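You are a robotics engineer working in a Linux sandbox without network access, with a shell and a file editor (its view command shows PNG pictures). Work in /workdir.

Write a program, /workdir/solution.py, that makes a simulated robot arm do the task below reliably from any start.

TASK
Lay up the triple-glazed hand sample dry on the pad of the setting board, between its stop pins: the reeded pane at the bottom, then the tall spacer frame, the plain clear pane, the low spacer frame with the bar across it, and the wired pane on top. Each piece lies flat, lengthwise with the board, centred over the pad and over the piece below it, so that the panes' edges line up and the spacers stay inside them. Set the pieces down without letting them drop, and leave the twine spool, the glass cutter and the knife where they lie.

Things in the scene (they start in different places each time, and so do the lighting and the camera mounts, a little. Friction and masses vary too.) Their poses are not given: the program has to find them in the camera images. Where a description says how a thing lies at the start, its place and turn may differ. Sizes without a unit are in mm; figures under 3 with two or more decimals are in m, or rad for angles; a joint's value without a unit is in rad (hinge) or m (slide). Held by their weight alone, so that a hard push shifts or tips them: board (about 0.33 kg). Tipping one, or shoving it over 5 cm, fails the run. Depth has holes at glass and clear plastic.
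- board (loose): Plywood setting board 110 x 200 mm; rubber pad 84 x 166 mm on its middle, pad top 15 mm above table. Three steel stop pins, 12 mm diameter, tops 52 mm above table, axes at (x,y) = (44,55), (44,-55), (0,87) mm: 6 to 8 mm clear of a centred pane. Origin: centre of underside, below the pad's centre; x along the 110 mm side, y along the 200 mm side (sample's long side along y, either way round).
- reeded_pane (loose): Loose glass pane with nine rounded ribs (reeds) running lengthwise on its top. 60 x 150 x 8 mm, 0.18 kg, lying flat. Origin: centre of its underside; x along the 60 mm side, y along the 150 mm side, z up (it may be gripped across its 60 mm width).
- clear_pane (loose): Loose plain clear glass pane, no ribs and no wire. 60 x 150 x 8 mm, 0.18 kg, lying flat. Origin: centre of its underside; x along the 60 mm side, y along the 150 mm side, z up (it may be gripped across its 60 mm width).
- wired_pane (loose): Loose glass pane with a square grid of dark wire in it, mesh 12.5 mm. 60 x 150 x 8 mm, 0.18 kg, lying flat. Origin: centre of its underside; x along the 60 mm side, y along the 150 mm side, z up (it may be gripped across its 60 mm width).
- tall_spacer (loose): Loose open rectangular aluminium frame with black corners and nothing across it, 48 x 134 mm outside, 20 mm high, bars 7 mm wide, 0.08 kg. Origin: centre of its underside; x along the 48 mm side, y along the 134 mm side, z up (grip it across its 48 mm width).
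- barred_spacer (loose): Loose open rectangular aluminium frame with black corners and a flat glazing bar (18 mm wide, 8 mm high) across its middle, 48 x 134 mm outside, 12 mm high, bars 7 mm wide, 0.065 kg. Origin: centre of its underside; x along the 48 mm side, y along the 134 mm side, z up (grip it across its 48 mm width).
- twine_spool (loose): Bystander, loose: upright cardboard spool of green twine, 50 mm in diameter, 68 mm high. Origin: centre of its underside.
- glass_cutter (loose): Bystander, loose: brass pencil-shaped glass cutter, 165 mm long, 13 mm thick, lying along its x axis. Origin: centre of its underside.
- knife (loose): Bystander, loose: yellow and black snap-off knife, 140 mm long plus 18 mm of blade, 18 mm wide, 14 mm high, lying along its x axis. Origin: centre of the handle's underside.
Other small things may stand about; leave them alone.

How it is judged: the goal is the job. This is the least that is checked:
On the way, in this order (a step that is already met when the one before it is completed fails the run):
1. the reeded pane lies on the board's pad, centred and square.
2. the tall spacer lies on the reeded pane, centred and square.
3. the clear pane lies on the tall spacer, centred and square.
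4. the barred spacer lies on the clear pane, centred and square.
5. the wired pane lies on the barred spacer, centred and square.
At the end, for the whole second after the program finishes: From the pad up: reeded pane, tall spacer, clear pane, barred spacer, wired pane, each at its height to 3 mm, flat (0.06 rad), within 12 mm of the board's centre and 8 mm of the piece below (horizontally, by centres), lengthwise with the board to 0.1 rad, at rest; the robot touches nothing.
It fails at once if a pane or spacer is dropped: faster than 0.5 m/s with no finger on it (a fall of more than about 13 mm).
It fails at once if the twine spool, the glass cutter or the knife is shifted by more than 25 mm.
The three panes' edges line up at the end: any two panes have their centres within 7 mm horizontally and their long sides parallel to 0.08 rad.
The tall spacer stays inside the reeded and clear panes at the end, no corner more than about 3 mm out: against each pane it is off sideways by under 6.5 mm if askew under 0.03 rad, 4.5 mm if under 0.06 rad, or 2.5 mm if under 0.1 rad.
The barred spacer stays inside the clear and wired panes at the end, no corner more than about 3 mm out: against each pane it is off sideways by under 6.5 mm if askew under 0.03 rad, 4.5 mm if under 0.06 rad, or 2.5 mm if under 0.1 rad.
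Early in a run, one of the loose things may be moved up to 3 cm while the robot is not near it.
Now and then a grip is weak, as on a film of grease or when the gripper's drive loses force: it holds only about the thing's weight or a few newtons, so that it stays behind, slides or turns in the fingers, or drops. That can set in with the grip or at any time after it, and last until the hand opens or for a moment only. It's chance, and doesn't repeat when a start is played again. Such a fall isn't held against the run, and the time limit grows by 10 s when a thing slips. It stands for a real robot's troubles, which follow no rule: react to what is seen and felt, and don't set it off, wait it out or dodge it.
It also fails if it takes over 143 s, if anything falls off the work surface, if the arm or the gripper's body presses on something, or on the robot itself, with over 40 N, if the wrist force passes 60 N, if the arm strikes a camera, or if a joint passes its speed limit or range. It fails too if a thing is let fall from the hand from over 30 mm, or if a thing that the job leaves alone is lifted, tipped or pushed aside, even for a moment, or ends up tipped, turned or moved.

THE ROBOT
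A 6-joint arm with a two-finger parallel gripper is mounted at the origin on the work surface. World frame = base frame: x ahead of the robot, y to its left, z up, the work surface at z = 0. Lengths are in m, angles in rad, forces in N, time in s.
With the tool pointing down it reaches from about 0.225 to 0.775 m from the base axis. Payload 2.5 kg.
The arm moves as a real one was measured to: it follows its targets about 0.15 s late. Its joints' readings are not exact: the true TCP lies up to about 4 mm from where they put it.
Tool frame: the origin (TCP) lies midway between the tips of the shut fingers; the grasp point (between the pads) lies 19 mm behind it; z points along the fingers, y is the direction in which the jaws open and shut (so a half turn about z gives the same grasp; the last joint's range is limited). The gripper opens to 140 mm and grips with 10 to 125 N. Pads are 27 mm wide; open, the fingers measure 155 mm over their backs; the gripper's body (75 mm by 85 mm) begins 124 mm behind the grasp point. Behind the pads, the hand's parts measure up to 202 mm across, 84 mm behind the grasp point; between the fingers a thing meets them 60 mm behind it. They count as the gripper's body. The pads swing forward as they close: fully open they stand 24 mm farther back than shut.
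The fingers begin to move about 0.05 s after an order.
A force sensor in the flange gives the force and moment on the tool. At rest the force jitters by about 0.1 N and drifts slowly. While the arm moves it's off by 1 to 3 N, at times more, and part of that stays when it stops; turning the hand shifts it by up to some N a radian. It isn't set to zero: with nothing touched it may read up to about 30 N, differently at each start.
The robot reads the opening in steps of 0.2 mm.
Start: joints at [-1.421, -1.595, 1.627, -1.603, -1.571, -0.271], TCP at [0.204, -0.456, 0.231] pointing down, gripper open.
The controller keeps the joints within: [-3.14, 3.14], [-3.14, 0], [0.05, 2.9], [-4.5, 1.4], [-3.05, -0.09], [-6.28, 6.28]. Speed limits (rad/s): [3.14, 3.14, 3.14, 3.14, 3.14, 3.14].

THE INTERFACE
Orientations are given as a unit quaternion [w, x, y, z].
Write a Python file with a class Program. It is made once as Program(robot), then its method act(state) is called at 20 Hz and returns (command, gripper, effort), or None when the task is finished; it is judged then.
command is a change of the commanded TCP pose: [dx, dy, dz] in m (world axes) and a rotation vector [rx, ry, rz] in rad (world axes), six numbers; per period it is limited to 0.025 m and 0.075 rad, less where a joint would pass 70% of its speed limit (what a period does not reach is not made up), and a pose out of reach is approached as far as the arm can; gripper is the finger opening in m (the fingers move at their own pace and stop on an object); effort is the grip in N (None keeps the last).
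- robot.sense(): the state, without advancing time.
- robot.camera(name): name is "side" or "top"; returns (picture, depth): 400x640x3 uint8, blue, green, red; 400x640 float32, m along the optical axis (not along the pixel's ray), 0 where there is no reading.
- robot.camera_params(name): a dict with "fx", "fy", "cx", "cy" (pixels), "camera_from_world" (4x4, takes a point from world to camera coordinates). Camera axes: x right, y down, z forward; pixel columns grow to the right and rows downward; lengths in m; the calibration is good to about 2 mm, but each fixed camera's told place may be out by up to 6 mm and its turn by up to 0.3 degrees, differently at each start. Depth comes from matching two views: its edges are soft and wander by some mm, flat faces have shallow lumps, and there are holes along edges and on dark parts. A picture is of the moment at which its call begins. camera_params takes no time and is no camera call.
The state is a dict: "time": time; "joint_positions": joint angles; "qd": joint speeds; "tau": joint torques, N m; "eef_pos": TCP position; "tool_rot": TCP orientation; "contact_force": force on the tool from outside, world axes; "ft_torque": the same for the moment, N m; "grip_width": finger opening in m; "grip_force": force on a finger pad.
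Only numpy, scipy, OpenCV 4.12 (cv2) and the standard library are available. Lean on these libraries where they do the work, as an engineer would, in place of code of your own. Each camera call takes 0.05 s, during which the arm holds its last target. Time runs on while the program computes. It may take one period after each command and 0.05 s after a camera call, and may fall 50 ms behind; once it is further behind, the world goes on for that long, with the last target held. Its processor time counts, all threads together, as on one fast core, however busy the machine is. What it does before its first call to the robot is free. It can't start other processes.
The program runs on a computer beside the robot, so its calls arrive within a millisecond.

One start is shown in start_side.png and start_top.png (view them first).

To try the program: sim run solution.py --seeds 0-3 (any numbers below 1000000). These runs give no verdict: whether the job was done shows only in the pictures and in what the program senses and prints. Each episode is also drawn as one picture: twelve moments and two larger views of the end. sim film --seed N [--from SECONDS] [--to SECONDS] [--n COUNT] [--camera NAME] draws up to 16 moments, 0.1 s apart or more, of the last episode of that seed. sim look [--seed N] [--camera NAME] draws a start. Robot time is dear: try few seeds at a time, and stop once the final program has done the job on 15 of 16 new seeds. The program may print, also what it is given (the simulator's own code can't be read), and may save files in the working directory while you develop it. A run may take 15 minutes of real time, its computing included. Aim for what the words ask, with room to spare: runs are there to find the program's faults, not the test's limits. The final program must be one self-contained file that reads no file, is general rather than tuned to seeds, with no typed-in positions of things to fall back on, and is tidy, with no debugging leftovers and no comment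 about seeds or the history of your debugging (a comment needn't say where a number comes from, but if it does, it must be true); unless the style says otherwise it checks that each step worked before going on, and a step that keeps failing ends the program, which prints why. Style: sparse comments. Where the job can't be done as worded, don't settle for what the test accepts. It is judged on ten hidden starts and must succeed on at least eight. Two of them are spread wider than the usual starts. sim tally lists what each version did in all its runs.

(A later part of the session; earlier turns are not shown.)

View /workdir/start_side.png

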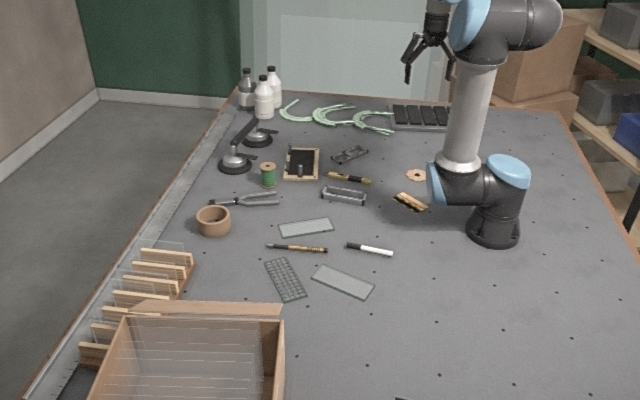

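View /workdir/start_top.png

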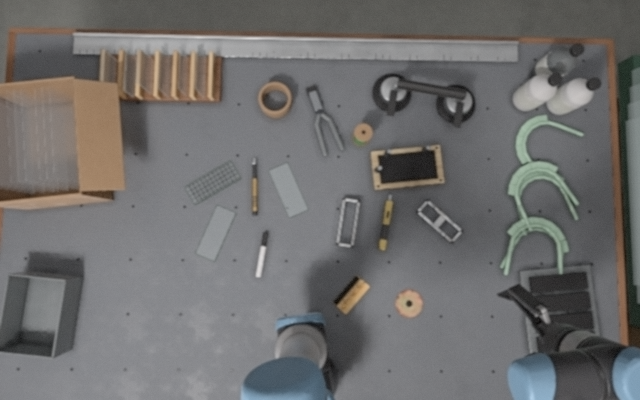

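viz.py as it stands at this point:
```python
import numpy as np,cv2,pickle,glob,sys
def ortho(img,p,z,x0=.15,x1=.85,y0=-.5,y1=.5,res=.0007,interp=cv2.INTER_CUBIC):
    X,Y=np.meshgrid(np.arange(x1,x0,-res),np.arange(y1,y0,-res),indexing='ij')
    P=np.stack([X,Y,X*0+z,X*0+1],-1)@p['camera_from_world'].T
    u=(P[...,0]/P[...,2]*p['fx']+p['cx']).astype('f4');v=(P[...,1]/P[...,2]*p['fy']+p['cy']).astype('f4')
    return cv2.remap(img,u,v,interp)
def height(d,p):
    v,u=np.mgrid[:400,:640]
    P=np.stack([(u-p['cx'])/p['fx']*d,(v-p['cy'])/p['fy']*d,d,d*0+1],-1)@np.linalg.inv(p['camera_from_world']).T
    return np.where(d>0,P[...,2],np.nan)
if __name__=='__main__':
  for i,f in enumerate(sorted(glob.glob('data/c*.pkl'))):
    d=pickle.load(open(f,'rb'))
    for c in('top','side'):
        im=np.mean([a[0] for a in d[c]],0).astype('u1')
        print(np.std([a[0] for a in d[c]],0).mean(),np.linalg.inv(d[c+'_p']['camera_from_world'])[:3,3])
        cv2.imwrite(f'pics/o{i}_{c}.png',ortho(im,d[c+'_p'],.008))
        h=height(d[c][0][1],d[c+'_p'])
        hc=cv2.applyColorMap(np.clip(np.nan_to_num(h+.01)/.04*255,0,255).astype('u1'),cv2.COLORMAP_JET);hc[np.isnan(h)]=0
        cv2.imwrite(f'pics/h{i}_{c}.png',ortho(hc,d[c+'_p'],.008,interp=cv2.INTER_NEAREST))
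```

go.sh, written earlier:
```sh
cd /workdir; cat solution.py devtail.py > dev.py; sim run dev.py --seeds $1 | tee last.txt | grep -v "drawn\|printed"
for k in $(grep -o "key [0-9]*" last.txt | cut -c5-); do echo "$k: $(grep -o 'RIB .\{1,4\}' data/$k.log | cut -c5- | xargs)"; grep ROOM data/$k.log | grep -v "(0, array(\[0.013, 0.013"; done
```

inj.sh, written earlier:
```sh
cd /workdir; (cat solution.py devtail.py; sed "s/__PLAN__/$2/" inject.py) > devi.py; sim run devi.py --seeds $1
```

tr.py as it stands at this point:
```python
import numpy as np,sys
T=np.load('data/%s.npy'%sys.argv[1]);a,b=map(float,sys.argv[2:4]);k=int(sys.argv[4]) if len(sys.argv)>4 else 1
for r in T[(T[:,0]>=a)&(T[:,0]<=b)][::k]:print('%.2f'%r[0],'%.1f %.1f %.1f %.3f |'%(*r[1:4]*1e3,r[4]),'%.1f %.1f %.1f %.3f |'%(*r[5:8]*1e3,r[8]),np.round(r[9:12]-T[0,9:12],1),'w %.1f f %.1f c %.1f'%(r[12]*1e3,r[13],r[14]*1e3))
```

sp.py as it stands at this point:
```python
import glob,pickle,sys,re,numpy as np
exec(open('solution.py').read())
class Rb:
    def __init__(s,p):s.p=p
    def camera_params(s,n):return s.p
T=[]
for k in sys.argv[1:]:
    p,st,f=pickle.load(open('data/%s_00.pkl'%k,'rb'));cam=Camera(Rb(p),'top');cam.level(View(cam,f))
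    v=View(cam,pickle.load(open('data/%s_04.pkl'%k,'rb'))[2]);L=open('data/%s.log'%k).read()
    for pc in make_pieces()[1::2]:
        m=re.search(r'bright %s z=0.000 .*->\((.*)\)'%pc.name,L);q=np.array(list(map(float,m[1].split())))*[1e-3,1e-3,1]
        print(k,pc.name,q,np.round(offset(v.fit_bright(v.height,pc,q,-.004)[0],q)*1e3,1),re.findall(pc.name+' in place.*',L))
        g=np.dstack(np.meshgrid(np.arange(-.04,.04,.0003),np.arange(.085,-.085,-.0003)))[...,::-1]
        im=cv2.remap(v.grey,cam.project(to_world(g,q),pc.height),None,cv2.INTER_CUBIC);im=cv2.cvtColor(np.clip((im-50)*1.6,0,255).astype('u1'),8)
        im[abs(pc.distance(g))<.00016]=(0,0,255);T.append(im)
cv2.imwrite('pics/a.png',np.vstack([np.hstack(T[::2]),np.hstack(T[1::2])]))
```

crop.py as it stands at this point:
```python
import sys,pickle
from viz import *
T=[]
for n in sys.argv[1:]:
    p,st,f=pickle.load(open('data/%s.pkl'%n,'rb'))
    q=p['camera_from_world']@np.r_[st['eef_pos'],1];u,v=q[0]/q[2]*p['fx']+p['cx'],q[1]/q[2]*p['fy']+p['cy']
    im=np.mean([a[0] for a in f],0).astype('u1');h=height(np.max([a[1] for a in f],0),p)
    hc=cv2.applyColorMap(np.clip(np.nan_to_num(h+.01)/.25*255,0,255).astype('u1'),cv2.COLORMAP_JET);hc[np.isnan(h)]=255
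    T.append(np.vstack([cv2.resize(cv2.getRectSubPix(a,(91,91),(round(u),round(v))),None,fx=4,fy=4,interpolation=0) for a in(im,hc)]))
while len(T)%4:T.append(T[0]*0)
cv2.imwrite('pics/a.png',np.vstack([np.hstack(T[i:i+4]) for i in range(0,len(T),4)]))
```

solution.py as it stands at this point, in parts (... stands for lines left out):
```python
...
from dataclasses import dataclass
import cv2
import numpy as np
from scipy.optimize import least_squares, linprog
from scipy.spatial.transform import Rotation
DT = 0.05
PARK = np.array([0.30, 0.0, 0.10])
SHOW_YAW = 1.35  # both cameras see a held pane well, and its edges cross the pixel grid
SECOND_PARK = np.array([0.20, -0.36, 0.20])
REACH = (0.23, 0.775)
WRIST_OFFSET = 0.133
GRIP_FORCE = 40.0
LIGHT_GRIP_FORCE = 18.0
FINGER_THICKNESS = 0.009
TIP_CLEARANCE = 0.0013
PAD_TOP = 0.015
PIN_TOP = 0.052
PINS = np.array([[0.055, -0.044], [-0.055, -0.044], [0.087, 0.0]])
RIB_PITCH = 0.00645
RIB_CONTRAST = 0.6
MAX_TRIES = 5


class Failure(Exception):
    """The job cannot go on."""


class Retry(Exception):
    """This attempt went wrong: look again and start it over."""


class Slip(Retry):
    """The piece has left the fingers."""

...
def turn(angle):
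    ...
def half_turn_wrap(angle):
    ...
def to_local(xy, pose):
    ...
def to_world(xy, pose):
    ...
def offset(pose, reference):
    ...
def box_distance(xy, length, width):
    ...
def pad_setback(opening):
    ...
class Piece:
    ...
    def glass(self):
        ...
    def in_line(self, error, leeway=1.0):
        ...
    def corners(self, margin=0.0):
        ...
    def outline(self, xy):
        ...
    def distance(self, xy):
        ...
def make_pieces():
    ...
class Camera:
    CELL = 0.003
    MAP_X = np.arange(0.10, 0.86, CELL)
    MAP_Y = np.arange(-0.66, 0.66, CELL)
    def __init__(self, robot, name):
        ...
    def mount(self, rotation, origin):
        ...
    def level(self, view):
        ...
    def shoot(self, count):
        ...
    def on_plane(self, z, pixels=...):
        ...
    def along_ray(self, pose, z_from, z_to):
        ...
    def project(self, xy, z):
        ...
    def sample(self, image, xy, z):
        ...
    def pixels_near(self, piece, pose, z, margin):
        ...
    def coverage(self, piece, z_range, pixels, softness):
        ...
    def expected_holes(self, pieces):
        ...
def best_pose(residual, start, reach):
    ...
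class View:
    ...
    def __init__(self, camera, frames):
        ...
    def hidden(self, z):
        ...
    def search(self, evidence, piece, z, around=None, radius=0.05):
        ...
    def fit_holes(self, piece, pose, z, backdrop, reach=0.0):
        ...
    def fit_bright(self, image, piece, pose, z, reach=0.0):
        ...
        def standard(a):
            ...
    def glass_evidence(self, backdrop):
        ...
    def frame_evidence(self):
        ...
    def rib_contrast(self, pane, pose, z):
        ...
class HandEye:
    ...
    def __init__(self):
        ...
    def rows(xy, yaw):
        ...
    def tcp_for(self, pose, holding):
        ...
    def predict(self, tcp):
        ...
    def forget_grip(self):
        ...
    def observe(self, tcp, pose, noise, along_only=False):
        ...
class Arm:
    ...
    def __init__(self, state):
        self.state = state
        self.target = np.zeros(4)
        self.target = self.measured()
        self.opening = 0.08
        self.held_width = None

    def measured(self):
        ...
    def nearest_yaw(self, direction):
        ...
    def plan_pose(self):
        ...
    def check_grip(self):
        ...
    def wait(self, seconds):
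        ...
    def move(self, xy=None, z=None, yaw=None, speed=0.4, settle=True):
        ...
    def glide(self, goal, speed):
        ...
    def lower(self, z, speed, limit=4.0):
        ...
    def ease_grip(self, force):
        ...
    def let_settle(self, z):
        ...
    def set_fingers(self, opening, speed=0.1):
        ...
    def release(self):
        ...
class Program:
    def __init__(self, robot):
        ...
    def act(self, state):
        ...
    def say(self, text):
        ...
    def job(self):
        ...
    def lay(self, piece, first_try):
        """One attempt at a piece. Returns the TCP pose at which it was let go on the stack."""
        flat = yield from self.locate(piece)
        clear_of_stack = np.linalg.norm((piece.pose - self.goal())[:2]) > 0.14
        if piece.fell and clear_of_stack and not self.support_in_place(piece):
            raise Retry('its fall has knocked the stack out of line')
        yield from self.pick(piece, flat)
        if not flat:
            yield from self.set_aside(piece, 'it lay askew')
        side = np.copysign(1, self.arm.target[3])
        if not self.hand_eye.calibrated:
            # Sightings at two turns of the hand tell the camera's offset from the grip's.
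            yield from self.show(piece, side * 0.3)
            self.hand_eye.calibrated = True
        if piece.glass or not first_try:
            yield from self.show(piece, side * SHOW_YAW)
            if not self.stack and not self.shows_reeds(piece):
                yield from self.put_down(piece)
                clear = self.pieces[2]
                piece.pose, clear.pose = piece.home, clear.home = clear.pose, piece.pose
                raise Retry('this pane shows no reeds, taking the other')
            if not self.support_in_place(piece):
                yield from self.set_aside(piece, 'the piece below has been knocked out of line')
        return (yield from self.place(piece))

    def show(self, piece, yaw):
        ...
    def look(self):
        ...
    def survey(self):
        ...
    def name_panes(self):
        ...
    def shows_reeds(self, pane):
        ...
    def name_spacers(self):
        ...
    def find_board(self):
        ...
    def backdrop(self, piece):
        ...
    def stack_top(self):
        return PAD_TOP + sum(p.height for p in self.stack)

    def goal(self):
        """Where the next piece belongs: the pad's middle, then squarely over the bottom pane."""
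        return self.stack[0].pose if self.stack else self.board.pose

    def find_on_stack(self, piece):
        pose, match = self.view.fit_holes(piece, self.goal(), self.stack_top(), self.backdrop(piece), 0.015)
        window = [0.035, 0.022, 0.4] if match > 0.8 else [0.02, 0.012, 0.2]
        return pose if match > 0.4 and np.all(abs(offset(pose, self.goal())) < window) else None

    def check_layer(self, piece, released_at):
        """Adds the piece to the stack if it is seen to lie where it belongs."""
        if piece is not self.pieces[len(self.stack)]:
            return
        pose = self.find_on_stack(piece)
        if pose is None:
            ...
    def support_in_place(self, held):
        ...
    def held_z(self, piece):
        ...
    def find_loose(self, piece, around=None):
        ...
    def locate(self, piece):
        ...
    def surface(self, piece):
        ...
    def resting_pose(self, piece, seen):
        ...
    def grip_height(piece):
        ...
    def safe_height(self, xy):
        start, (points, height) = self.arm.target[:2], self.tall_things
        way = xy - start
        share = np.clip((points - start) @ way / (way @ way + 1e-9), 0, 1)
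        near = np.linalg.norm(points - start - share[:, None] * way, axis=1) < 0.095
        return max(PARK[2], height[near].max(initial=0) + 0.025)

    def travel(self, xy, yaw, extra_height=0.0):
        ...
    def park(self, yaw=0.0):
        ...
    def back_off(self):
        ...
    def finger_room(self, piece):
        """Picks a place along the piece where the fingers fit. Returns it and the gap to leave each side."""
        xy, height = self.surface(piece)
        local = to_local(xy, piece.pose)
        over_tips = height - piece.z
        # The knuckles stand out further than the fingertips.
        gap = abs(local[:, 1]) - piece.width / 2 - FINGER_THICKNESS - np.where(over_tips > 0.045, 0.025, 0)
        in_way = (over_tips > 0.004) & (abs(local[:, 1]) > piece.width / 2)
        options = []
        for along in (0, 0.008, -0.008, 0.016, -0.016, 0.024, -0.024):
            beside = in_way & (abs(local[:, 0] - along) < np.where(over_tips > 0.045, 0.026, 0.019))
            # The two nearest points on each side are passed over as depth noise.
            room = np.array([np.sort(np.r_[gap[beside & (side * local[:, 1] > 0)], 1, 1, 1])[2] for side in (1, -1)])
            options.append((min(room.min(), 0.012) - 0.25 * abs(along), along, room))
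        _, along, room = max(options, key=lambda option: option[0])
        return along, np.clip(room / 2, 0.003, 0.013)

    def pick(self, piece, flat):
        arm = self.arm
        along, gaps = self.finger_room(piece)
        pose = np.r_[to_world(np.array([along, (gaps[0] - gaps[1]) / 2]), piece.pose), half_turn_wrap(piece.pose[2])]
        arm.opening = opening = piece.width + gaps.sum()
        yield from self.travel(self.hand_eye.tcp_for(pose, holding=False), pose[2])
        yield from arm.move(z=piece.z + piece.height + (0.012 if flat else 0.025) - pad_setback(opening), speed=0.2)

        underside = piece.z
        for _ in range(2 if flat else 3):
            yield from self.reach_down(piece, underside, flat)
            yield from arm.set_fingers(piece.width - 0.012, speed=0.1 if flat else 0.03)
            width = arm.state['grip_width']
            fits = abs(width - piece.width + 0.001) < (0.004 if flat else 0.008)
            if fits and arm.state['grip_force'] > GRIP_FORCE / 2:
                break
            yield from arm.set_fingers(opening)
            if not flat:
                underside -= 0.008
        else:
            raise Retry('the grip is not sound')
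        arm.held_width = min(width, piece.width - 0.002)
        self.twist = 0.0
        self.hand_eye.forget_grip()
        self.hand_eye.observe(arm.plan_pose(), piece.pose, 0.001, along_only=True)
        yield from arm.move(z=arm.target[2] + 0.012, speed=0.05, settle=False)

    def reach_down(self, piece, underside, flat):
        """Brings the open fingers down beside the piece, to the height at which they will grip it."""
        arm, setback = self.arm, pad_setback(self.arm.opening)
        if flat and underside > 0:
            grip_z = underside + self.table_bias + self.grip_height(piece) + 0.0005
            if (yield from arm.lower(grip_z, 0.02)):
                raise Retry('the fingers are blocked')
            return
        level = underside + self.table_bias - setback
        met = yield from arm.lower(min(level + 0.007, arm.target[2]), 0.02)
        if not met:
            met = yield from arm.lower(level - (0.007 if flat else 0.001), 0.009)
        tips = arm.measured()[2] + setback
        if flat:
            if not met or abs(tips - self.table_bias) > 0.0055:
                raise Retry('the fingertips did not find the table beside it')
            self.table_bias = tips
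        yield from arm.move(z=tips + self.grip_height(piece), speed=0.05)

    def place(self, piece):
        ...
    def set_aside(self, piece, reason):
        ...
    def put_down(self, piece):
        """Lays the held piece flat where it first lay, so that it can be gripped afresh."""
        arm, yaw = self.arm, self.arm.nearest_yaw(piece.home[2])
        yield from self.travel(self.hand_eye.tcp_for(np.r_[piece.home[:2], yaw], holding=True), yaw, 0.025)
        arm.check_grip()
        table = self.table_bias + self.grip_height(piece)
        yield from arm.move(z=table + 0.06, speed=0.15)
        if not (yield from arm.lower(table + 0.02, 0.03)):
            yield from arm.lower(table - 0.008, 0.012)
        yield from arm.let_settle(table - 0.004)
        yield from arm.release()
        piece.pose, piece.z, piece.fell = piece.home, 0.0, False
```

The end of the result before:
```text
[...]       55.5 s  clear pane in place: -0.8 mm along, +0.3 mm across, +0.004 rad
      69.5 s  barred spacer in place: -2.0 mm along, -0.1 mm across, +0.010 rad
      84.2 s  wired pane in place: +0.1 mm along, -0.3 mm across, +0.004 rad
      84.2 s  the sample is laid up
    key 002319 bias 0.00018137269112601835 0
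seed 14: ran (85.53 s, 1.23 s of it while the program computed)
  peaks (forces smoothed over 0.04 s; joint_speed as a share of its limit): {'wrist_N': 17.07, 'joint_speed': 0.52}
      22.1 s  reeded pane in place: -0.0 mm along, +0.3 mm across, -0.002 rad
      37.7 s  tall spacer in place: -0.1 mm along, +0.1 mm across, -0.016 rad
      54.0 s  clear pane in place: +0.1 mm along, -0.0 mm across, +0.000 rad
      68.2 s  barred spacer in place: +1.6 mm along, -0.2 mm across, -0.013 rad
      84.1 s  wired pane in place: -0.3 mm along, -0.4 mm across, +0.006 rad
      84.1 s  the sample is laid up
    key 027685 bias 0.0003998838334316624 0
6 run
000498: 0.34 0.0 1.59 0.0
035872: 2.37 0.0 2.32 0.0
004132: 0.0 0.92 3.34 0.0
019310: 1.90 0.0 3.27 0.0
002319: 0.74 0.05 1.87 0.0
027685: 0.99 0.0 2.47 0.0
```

```bash
cd /workdir; cat > weak.py <<'E'
import numpy as np,sys
for k in sys.argv[1:]:
    T=np.load('data/%s.npy'%k);w,f,c=T[:,12:15].T
    m=(c<w-.004)&(f<30)&(abs(np.gradient(c))<1e-9)&(np.r_[np.ones(5),abs(c[5:]-c[:-5])]<1e-9)
    print(k,[(round(float(r[0]),2),round(float(r[3])*1e3),round(float(r[13]),1)) for r in T[m]][:12])
E
python3 weak.py 000498 035872 004132 019310 002319 027685; python3 tr.py 004132 18 20 2; ls -t pics | head -3
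python3 - <<'E'
import pickle,glob,cv2,numpy as np,re
from viz import *
T=[]
for k in '000498 035872 004132 019310 002319 027685'.split():
    p,st,f=pickle.load(open(sorted(glob.glob('data/%s_*'%k))[-1],'rb'))
    x,y=[float(a)/1e3 for a in re.findall(r'bright board.*->\((\S+) (\S+)',open('data/%s.log'%k).read())[-1]]
    T.append(ortho(np.mean([a[0] for a in f],0).astype('u1'),p,.04,x-.1,x+.0999,y-.125,y+.1249,.0005))
cv2.imwrite('pics/a.png',np.vstack([np.hstack(T[:3]),np.hstack(T[3:])]))
E
```

View /workdir/pics/a.png

```text
000498 [(1.53, 229, 0.0)]
035872 [(1.54, 228, 0.0), (63.82, 91, 17.4), (63.87, 95, 4.9)]
004132 [(1.55, 229, 0.0), (10.17, 99, 17.8), (59.7, 1, 22.0), (59.75, 1, 19.6), (59.8, 1, 19.2), (59.85, 1, 19.2), (59.9, 2, 19.1), (59.95, 3, 19.1), (60.0, 5, 19.1), (60.05, 7, 19.1), (60.1, 9, 19.1), (60.15, 10, 19.1)]
019310 [(1.41, 228, 0.0)]
002319 [(1.52, 228, 0.0)]
027685 [(1.57, 228, 0.0), (61.03, 100, 12.6), (61.08, 100, 10.0), (61.13, 100, 9.4), (61.18, 100, 9.3), (61.23, 100, 9.3), (61.28, 100, 9.3), (61.33, 100, 9.3), (61.38, 100, 9.3), (61.43, 100, 9.3), (61.48, 100, 9.3), (61.53, 100, 9.3)]
18.02 442.4 48.9 18.2 1.399 | 442.4 49.0 18.2 1.399 | [-4.2  2.1 15.2] w 56.6 f 48.1 c 48.0
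18.12 442.7 48.9 18.2 1.399 | 442.4 49.0 18.2 1.399 | [-3.2  2.2 13.8] w 56.6 f 48.0 c 48.0
18.22 442.6 48.9 18.3 1.399 | 442.4 49.0 18.2 1.399 | [0.8 1.7 3.4] w 56.6 f 47.2 c 48.0
18.32 442.6 48.9 18.3 1.399 | 442.4 49.0 18.2 1.399 | [2.2 1.3 1.4] w 56.6 f 47.0 c 57.0
18.42 442.5 48.9 18.2 1.399 | 442.4 49.0 18.2 1.399 | [ 2.5  1.7 -0.2] w 57.3 f 35.4 c 57.4
18.52 442.4 49.0 18.2 1.399 | 442.4 49.0 18.2 1.399 | [ 2.5  1.7 -0.3] w 57.8 f 30.6 c 57.8
18.62 442.4 49.0 18.2 1.399 | 442.4 49.0 18.2 1.399 | [ 2.4  2.  -0.4] w 58.0 f 25.9 c 58.2
18.72 442.4 49.0 18.2 1.399 | 442.4 49.0 18.2 1.399 | [ 2.5  2.  -0.5] w 58.5 f 21.2 c 58.6
18.82 442.4 49.0 18.2 1.399 | 442.4 49.0 17.7 1.399 | [ 2.2  2.1 -0.4] w 58.7 f 16.5 c 58.8
18.92 442.4 49.0 18.1 1.399 | 442.4 49.0 16.7 1.399 | [ 2.4  2.2 -0.2] w 58.9 f 14.1 c 58.8
19.02 442.5 48.9 17.7 1.399 | 442.4 49.0 17.7 1.399 | [-4.4  3.  15. ] w 58.9 f 15.1 c 58.8
19.12 442.7 48.9 17.6 1.399 | 442.4 49.0 17.7 1.399 | [-4.2  2.7 15.6] w 58.9 f 15.1 c 58.8
19.22 442.6 49.0 17.8 1.399 | 442.4 49.0 17.7 1.399 | [0.6 2.1 5. ] w 58.9 f 14.3 c 58.8
19.32 442.6 48.9 17.8 1.399 | 442.4 49.0 17.7 1.399 | [2.  2.2 2.9] w 58.9 f 14.2 c 59.3
19.42 442.6 49.0 17.7 1.399 | 442.4 49.0 17.7 1.399 | [2.6 2.2 0.7] w 59.4 f 8.1 c 59.7
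19.52 442.5 49.0 17.7 1.399 | 442.4 49.0 17.7 1.399 | [2.5 2.3 0.3] w 59.9 f 3.3 c 60.1
19.62 442.4 49.0 17.6 1.399 | 442.4 49.0 17.7 1.399 | [1.8 2.3 0.5] w 60.1 f 0.1 c 60.5
19.72 442.4 49.0 17.6 1.399 | 442.4 49.0 17.7 1.399 | [1.7 2.1 0.2] w 60.6 f 0.0 c 70.3
19.82 442.3 49.0 17.6 1.399 | 442.4 49.0 17.7 1.399 | [1.6 2.1 0.2] w 70.1 f 0.0 c 76.3
19.92 442.3 49.0 17.6 1.399 | 442.4 49.0 17.7 1.399 | [1.8 2.1 0.3] w 76.3 f 0.0 c 76.3
film_23_14.png
film_23_13.png
film_23_12.png
```

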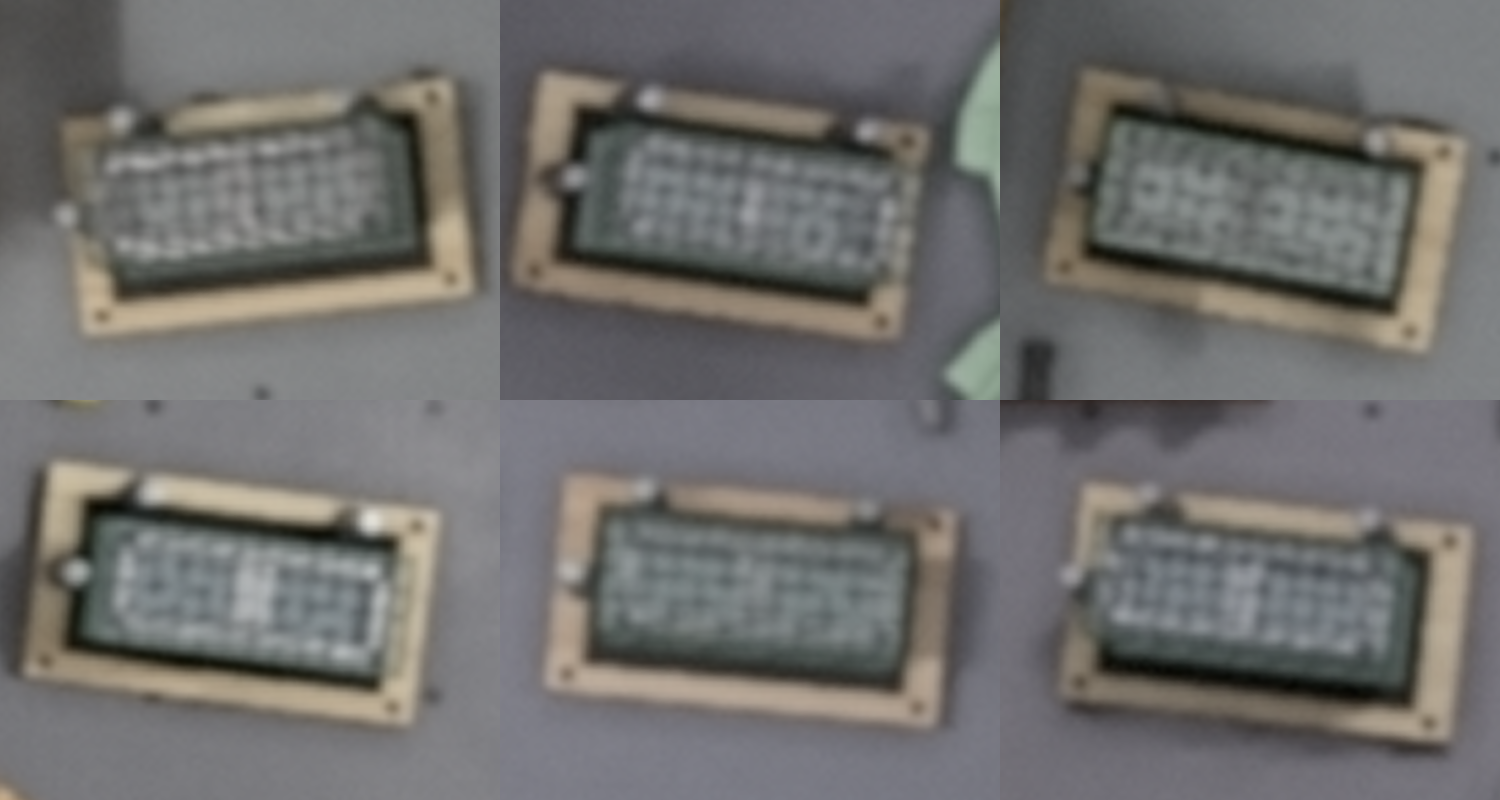

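```bash
cd /workdir; python3 - <<'E'
s=open('solution.py').read()
def rep(a,b):
    global s
    assert s.count(a)==1,a
    s=s.replace(a,b)
rep("class Retry(Exception):","class Retry(Failure):")
rep("""                clear = self.pieces[2]
                piece.pose, clear.pose = piece.home, clear.home = clear.pose, piece.pose
""","""                clear = self.pieces[2]
                piece.pose, clear.pose = clear.pose, piece.pose
                piece.home, clear.home = piece.pose, clear.pose
""")
rep("initial=0) + 0.025)","initial=0) + 0.04)")
rep("arm.target[2]), 0.02)","arm.target[2]), 0.016)")
rep("arm.lower(grip_z, 0.02)","arm.lower(grip_z, 0.016)")
rep("z=table + 0.06, speed","z=table + 0.08, speed")
rep("""        self.target = np.zeros(4)
        self.target = self.measured()
""","""        self.target = np.zeros(4)  # x, y, z, yaw
        self.target = self.measured()
""")
open('solution.py','w').write(s)
E
cat >> inject.py <<'E'
    def name_panes(s):
        r=super().name_panes()
        if 9 in s.PLAN: a,b=s.pieces[0],s.pieces[2];a.pose,b.pose=b.pose,a.pose
        return r
E
rm -f data/0*_*.pkl; bash inj.sh 15 "{9:0}"; bash inj.sh 16 "{2:0.11}";  bash inj.sh 17 "{4:0.2}"
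```

```text
seed 15: ran (112.12 s, 1.52 s of it while the program computed)
  peaks (forces smoothed over 0.04 s; joint_speed as a share of its limit): {'wrist_N': 16.05, 'joint_speed': 0.52}
  printed:
      22.5 s  reeded pane: this pane shows no reeds, taking the other
      43.3 s  reeded pane in place: +0.4 mm along, -0.0 mm across, -0.001 rad
      61.6 s  tall spacer in place: +1.5 mm along, -0.0 mm across, -0.016 rad
      75.4 s  clear pane: it touched 3 mm early, letting it settle
      79.7 s  clear pane in place: -0.1 mm along, +0.1 mm across, +0.001 rad
      94.9 s  barred spacer in place: +2.7 mm along, -0.0 mm across, +0.004 rad
     110.7 s  wired pane in place: -0.8 mm along, +0.2 mm across, +0.005 rad
     110.7 s  the sample is laid up
    key 002934 bias 0.00027081347383544306 0
seed 15 drawn, picture: /workdir/pics/film_24_15.png
1 run
seed 16: ran (100.62 s, 1.42 s of it while the program computed)
  peaks (forces smoothed over 0.04 s; joint_speed as a share of its limit): {'wrist_N': 14.84, 'joint_speed': 0.51}
  printed:
      22.0 s  reeded pane out of line: -3.6 mm along, +2.2 mm across, -0.000 rad
      37.9 s  reeded pane in place: -0.1 mm along, +0.1 mm across, +0.001 rad
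      53.5 s  tall spacer in place: -0.3 mm along, +0.2 mm across, -0.005 rad
      63.9 s  INJECT
      64.5 s  clear pane: it slipped out of the fingers
      66.2 s  clear pane out of line: -0.5 mm along, +6.9 mm across, +0.002 rad
      72.2 s  clear pane: the grip is not sound
      74.5 s  clear pane out of line: -0.5 mm along, +6.9 mm across, +0.002 rad
      80.5 s  clear pane: the grip is not sound
      82.8 s  clear pane out of line: -0.5 mm along, +6.9 mm across, +0.002 rad
      88.8 s  clear pane: the grip is not sound
      91.0 s  clear pane out of line: -0.5 mm along, +6.9 mm across, +0.002 rad
      96.9 s  clear pane: the grip is not sound
      99.2 s  clear pane out of line: -0.5 mm along, +6.9 mm across, +0.002 rad
      99.2 s  giving up: the clear pane is not in place after 5 tries
    key 007585 bias 0.0003897262516432045 0
seed 16 drawn, picture: /workdir/pics/film_25_16.png
1 run
seed 17: ran (110.86 s, 2.11 s of it while the program computed)
  peaks (forces smoothed over 0.04 s; joint_speed as a share of its limit): {'wrist_N': 16.16, 'joint_speed': 0.55}
  printed:
      22.1 s  reeded pane in place: -1.8 mm along, +1.5 mm across, +0.001 rad
      41.1 s  tall spacer in place: +1.6 mm along, -0.2 mm across, -0.014 rad
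      57.4 s  clear pane in place: -0.1 mm along, -0.2 mm across, +0.004 rad
      72.3 s  barred spacer in place: +1.8 mm along, -0.2 mm across, +0.004 rad
      81.2 s  INJECT
      82.0 s  wired pane: it slipped out of the fingers
      87.8 s  wired pane: the fingertips did not find the table beside it
      94.1 s  wired pane: the fingertips did not find the table beside it
     100.5 s  wired pane: the fingertips did not find the table beside it
     106.9 s  wired pane: the fingertips did not find the table beside it
     109.4 s  giving up: the wired pane is not in place after 5 tries
    key 000921 bias 0.00024392538357535624 0
seed 17 drawn, picture: /workdir/pics/film_26_17.png
1 run
```

```bash
cd /workdir; sed -n '/INJECT/,$p' data/007585.log | head -22;  python3 tr.py 007585 68.5 72.2 4; sed -n '/INJECT/,$p' data/000921.log | head -14; python3 tr.py 000921 85.5 87.8 4
```

View /workdir/pics/film_25_16.png

View /workdir/pics/film_26_17.png

```text
  63.9 == INJECT
  64.5 == clear pane: it slipped out of the fingers
  66.2 SHOT 14 top
  66.2   bright board z=0.000 (693.4 -32.7 1.507)->(694.0 -32.8 1.506) 0.91
  66.2   holes clear pane z=0.043 (693.3 -32.9 1.509)->(686.3 -33.0 1.510) 0.44
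  66.2 == clear pane out of line: -0.5 mm along, +6.9 mm across, +0.002 rad
  66.2   search barred spacer (325.0 -363.0 1.134) 0.73
  66.2   bright barred spacer z=0.000 (325.0 -363.0 1.134)->(325.9 -365.1 1.143) 0.90
  66.2   search wired pane (487.0 327.0 -0.175) 0.97
  66.2   holes wired pane z=0.000 (487.0 327.0 -0.175)->(486.0 329.4 -0.189) 0.77
  66.2   holes clear pane z=0.043 (693.3 -32.9 1.509)->(686.3 -33.0 1.510) 0.44
  66.2 ROOM (0, array([0.013, 0.013])) bias 0.0003897262516432045 0
  72.2 == clear pane: the grip is not sound
  74.5 SHOT 15 top
  74.5   bright board z=0.000 (693.4 -32.7 1.507)->(694.0 -32.8 1.506) 0.91
  74.5   holes clear pane z=0.043 (693.3 -32.9 1.509)->(686.3 -33.0 1.510) 0.44
  74.5 == clear pane out of line: -0.5 mm along, +6.9 mm across, +0.002 rad
  74.5   search barred spacer (325.0 -363.0 1.134) 0.72
  74.5   bright barred spacer z=0.000 (325.0 -363.0 1.134)->(325.9 -365.1 1.143) 0.90
  74.5   search wired pane (487.0 327.0 -0.175) 0.97
  74.5   holes wired pane z=0.000 (487.0 327.0 -0.175)->(486.0 329.4 -0.189) 0.77
  74.5   holes clear pane z=0.043 (693.3 -32.9 1.509)->(686.3 -33.0 1.510) 0.44
68.50 692.4 -30.7 86.3 1.510 | 692.1 -30.6 59.3 1.510 | [0.8 5.4 0.3] w 86.1 f 0.0 c 86.0
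68.70 691.8 -30.6 60.9 1.510 | 692.1 -30.6 55.6 1.510 | [ 0.3  5.  -0.3] w 86.1 f 0.0 c 86.0
68.90 692.0 -30.6 55.9 1.510 | 692.1 -30.6 54.8 1.510 | [ 0.9  5.2 -0. ] w 86.1 f 0.0 c 86.0
69.10 692.1 -30.6 54.5 1.510 | 692.1 -30.6 51.6 1.510 | [0.5 5.  0.1] w 86.1 f 0.0 c 86.0
69.30 692.0 -30.6 51.4 1.510 | 692.1 -30.6 48.4 1.510 | [0.6 5.1 0.3] w 86.1 f 0.0 c 86.0
69.50 692.1 -30.6 48.2 1.510 | 692.1 -30.6 45.2 1.510 | [-0.1  5.2  0.3] w 86.1 f 0.0 c 86.0
69.70 692.1 -30.6 45.0 1.510 | 692.1 -30.6 42.4 1.510 | [1. 5. 1.] w 86.1 f 0.0 c 86.0
69.90 692.0 -30.6 42.7 1.510 | 692.1 -30.6 42.4 1.510 | [0.3 4.5 0.9] w 86.1 f 0.0 c 76.0
70.10 692.0 -30.7 42.4 1.510 | 692.1 -30.6 42.4 1.510 | [0.2 4.6 0.5] w 66.4 f 0.0 c 56.0
70.30 692.1 -30.6 42.4 1.510 | 692.1 -30.6 42.4 1.510 | [0.4 4.1 0.4] w 48.0 f 0.0 c 48.0
70.50 692.0 -30.6 42.4 1.510 | 692.1 -30.6 42.4 1.510 | [0.2 4.6 0.7] w 48.0 f 0.0 c 58.0
70.70 692.0 -30.6 42.4 1.510 | 692.1 -30.6 42.4 1.510 | [0.2 4.1 0.8] w 67.7 f 0.0 c 78.0
70.90 692.1 -30.7 42.4 1.510 | 692.1 -30.6 42.4 1.510 | [-0.1  4.7  0.4] w 85.8 f 0.0 c 86.0
71.10 692.1 -30.6 42.4 1.510 | 692.1 -30.6 42.4 1.510 | [-0.1  4.4  0.4] w 86.1 f 0.0 c 76.0
71.30 692.0 -30.6 42.4 1.510 | 692.1 -30.6 42.4 1.510 | [0.2 4.6 0.5] w 66.4 f 0.0 c 56.0
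71.50 692.1 -30.6 42.4 1.510 | 692.1 -30.6 42.4 1.510 | [0.  4.5 0.7] w 48.0 f 0.0 c 48.0
71.70 692.1 -30.6 42.4 1.510 | 692.1 -30.6 42.4 1.510 | [-0.   4.6  0.8] w 48.0 f 0.0 c 58.0
71.90 692.0 -30.6 42.4 1.510 | 692.1 -30.6 42.4 1.510 | [0.1 4.6 0.9] w 67.7 f 0.0 c 78.0
72.10 692.0 -30.6 42.4 1.510 | 692.1 -30.6 42.4 1.510 | [0.1 4.7 0.7] w 85.8 f 0.0 c 86.0
  81.2 == INJECT
  82.0 == wired pane: it slipped out of the fingers
  83.8 SHOT 15 top
  83.8   bright board z=0.000 (642.5 -294.8 1.520)->(642.5 -294.3 1.521) 0.88
  83.8   holes wired pane z=0.063 (640.9 -296.5 1.521)->(629.5 -287.2 1.509) -10.19
  83.8   holes wired pane z=0.063 (640.9 -296.5 1.521)->(629.5 -287.2 1.509) -10.19
  83.8   search wired pane (535.0 -9.0 -1.047) 0.00
  83.8   search wired pane (553.0 -225.0 -1.571) 0.99
  83.8   holes wired pane z=0.000 (553.0 -225.0 -1.571)->(553.4 -226.1 -1.569) 0.77
  83.8 ROOM (0, array([0.003, 0.013])) bias 0.00024392538357535624 0
  87.8 == wired pane: the fingertips did not find the table beside it
  90.3 SHOT 16 top
  90.3   bright board z=0.000 (642.5 -294.8 1.520)->(642.7 -294.4 1.519) 0.87
  90.3   holes wired pane z=0.063 (640.9 -296.5 1.521)->(629.5 -287.4 1.507) -9.98
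85.51 522.4 -201.0 100.5 -1.376 | 551.2 -227.2 100.0 -1.555 | [ 1.2 -0.3  1.1] w 76.1 f 0.0 c 76.0
85.71 548.8 -225.2 99.9 -1.539 | 553.4 -229.2 100.0 -1.569 | [ 1.7 -1.1 -0.3] w 76.1 f 0.0 c 76.0
85.91 553.0 -228.9 99.9 -1.566 | 553.4 -229.2 99.7 -1.569 | [1.1 0.8 0.3] w 76.1 f 0.0 c 76.0
86.11 553.5 -229.2 98.2 -1.569 | 553.4 -229.2 80.6 -1.569 | [1.1 0.6 1.6] w 76.1 f 0.0 c 76.0
86.31 553.6 -229.4 76.8 -1.569 | 553.4 -229.2 43.0 -1.569 | [ 0.7 -0.8  1.6] w 76.1 f 0.0 c 76.0
86.51 553.6 -229.3 41.2 -1.569 | 553.4 -229.2 16.4 -1.569 | [1.3 0.6 0.9] w 76.1 f 0.0 c 76.0
86.71 553.1 -229.1 18.1 -1.569 | 553.4 -229.2 14.5 -1.569 | [1.  0.9 0. ] w 76.1 f 0.0 c 76.0
86.91 553.3 -229.2 14.7 -1.569 | 553.4 -229.2 12.9 -1.569 | [1.3 0.7 0.8] w 76.1 f 0.0 c 76.0
87.11 553.4 -229.2 12.6 -1.569 | 553.4 -229.2 9.7 -1.569 | [2.  0.4 0.9] w 76.1 f 0.0 c 76.0
87.31 553.4 -229.2 9.5 -1.569 | 553.4 -229.2 6.5 -1.569 | [ 0.8 -0.3  0.9] w 76.1 f 0.0 c 76.0
87.51 553.5 -229.3 6.4 -1.569 | 553.4 -229.2 6.4 -1.569 | [-2.4  2.6 11.7] w 76.1 f 5.2 c 76.0
87.71 553.6 -229.3 6.6 -1.569 | 553.4 -229.2 6.4 -1.569 | [0.2 0.7 4.5] w 76.1 f 1.9 c 76.0
```

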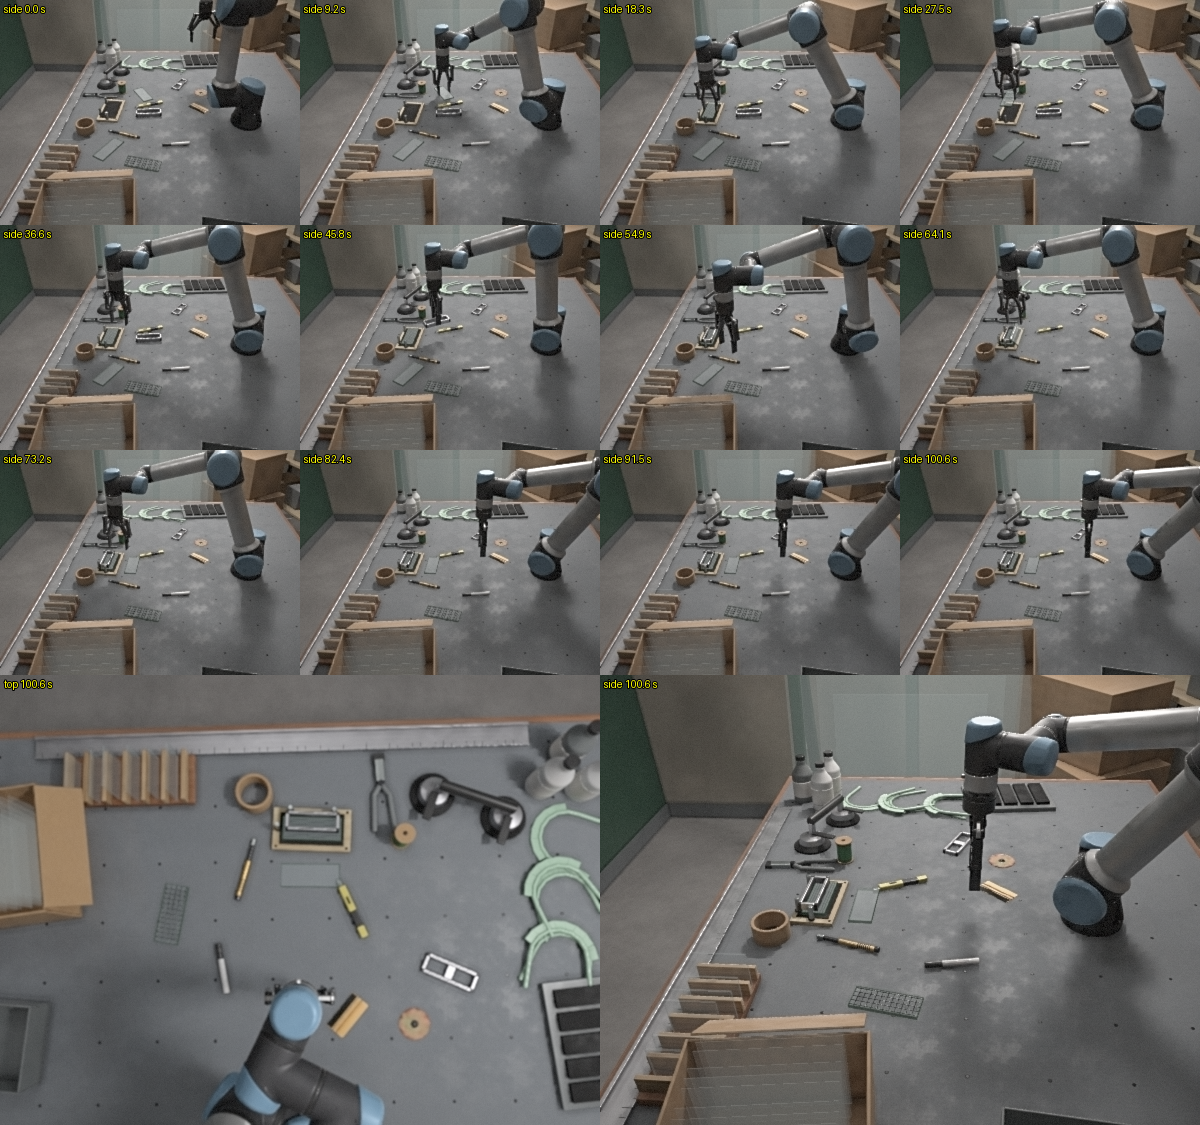

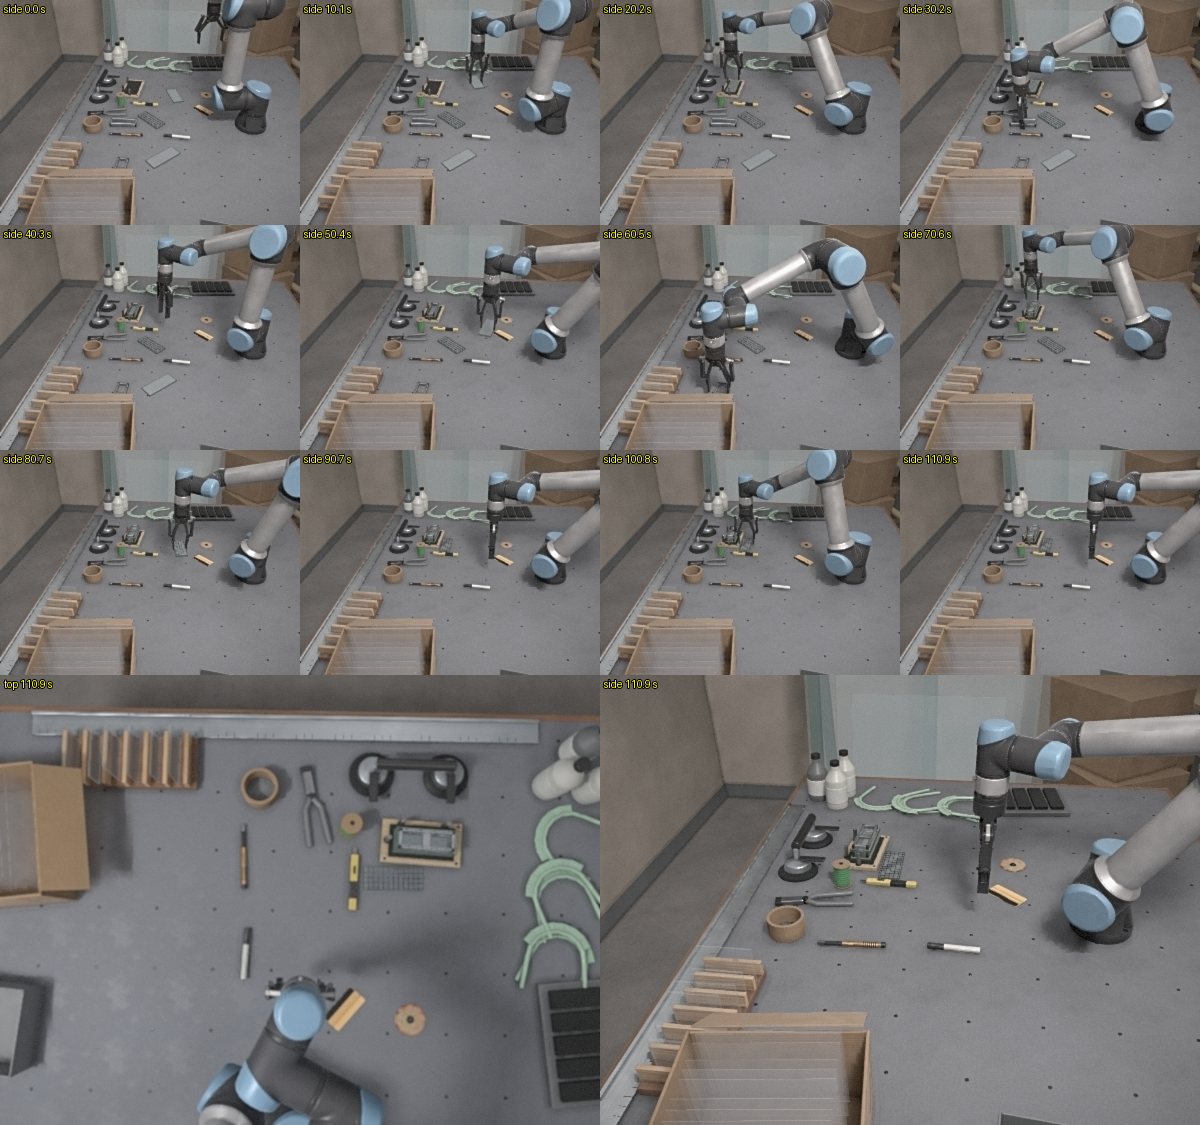

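```bash
cd /workdir; for n in "reeded pane z=0.015" "tall spacer z=0.023" "clear pane z=0.043" "barred spacer z=0.051" "wired pane z=0.063"; do echo "$n: $(grep -h "holes $n" data/*.log | awk '$NF>0{print $NF}' | sort -n | uniq | xargs)"; done
python3 - <<'E'
s=open('solution.py').read()
def rep(a,b):
    global s
    assert s.count(a)==1,a
    s=s.replace(a,b)
rep("""    def find_on_stack(self, piece):
""","""    def find_on_stack(self, piece):
        if piece.fell:
            loose = self.find_loose(piece)
            if loose is not None and np.linalg.norm((loose - self.goal())[:2]) > 0.055:
                return None
""")
rep("Returns it and the gap to leave each side.","Returns it and the room on each side.")
rep("""        _, along, room = max(options, key=lambda option: option[0])
        return along, np.clip(room / 2, 0.003, 0.013)
""","""        return max(options, key=lambda option: option[0])[1:]

    def drag(self, piece, across):
        \"\"\"Slides a piece sideways over the table with the fingertips pressed on top of it.\"\"\"
        arm, yaw = self.arm, half_turn_wrap(piece.pose[2])
        arm.opening = 0.034
        top = piece.height + self.table_bias - pad_setback(arm.opening)
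        yield from self.travel(self.hand_eye.tcp_for(piece.pose, holding=False), yaw)
        yield from arm.move(z=top + 0.012, speed=0.2)
        free = arm.state['contact_force'][2]
        if not (yield from arm.lower(top - 0.005, 0.009)):
            return
        steps = int(abs(across) / 0.001)
        step = turn(yaw) @ [0, across / steps]
        for share in [0] * 6 + [1] * steps + [0] * 4:
            excess = arm.state['contact_force'][2] - free - DRAG_FORCE
            yield np.r_[share * step, 8e-6 * excess, 0]
""")
rep("""        along, gaps = self.finger_room(piece)
        pose = np.r_[to_world(np.array([along, (gaps[0] - gaps[1]) / 2]), piece.pose), half_turn_wrap(piece.pose[2])]
""","""        piece.pose = np.r_[piece.pose[:2], half_turn_wrap(piece.pose[2])]
        along, room = self.finger_room(piece)
        if piece.z == 0 and room.min() < 0.003 and room.max() > 0.03:
            yield from self.drag(piece, np.copysign(0.014 - room.min(), room[0] - room[1]))
            raise Retry('it lay too close to something; drawn clear')
        gaps = np.clip(room / 2, 0.003, 0.013)
        pose = np.r_[to_world(np.array([along, (gaps[0] - gaps[1]) / 2]), piece.pose), piece.pose[2]]
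""")
rep("        arm, yaw = self.arm, half_turn_wrap(piece.pose[2])\n        arm.opening = 0.034","        arm, yaw = self.arm, piece.pose[2]\n        arm.opening = 0.034")
rep("FINGER_THICKNESS =","DRAG_FORCE = 10.0\nFINGER_THICKNESS =")
open('solution.py','w').write(s)
E
sed -i 's/grep ROOM data\/$k.log | grep -v .*; done/grep ROOM data\/$k.log | grep -E "0\\.0[01][0-9]*[ ,]*[],]|ROOM \\(-?0\\.0"; done/' go.sh
rm -f data/0*_*.pkl; bash inj.sh 17 "{4:0.2}"; bash inj.sh 16 "{2:0.11}"
```

```text
reeded pane z=0.015: 0.99
tall spacer z=0.023: 0.92 0.93 0.94 0.95
clear pane z=0.043: 0.44 0.97 0.98
barred spacer z=0.051: 0.86 0.87 0.92 0.93 0.94
wired pane z=0.063: 0.59 0.60 0.61 0.62 0.63
seed 17: ran (110.63 s, 1.83 s of it while the program computed)
  peaks (forces smoothed over 0.04 s; joint_speed as a share of its limit): {'wrist_N': 16.16, 'joint_speed': 0.55}
  printed:
      18.7 s  reeded pane: it touched 6 mm early, letting it settle
      23.1 s  reeded pane in place: -1.8 mm along, +1.4 mm across, +0.000 rad
      38.6 s  tall spacer: it touched 6 mm early, letting it settle
      42.5 s  tall spacer in place: +0.2 mm along, +1.2 mm across, -0.019 rad
      58.8 s  clear pane in place: -1.6 mm along, +1.1 mm across, +0.004 rad
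      73.7 s  barred spacer in place: +1.7 mm along, -0.1 mm across, +0.001 rad
      82.5 s  INJECT
      83.3 s  wired pane: it slipped out of the fingers
      91.5 s  wired pane: it lay too close to something; drawn clear
     109.2 s  wired pane in place: -0.7 mm along, -0.4 mm across, -0.001 rad
     109.2 s  the sample is laid up
    key 000921 bias 0.00020808588461853315 0
seed 17 drawn, picture: /workdir/pics/film_27_17.png
1 run
seed 16: ran (112.79 s, 2.29 s of it while the program computed)
  peaks (forces smoothed over 0.04 s; joint_speed as a share of its limit): {'wrist_N': 14.86, 'joint_speed': 0.52}
  printed:
      22.3 s  reeded pane out of line: -3.6 mm along, +2.1 mm across, +0.000 rad
      38.1 s  reeded pane in place: -0.1 mm along, +0.1 mm across, +0.001 rad
      53.8 s  tall spacer in place: -0.3 mm along, +0.2 mm across, -0.005 rad
      64.2 s  INJECT
      64.8 s  clear pane: it slipped out of the fingers
      83.3 s  clear pane: it lay askew; set down for a new grip
      86.5 s  clear pane out of line: -0.5 mm along, +7.1 mm across, +0.001 rad
      92.5 s  clear pane: the grip is not sound
      94.8 s  clear pane out of line: -0.5 mm along, +7.1 mm across, +0.001 rad
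     100.8 s  clear pane: the grip is not sound
     103.0 s  clear pane out of line: -0.5 mm along, +7.1 mm across, +0.001 rad
     109.1 s  clear pane: the grip is not sound
     111.3 s  clear pane out of line: -0.5 mm along, +7.1 mm across, +0.001 rad
     111.3 s  giving up: the clear pane is not in place after 5 tries
    key 007585 bias 0.0003912153310020577 0
seed 16 drawn, picture: /workdir/pics/film_28_16.png
1 run
```

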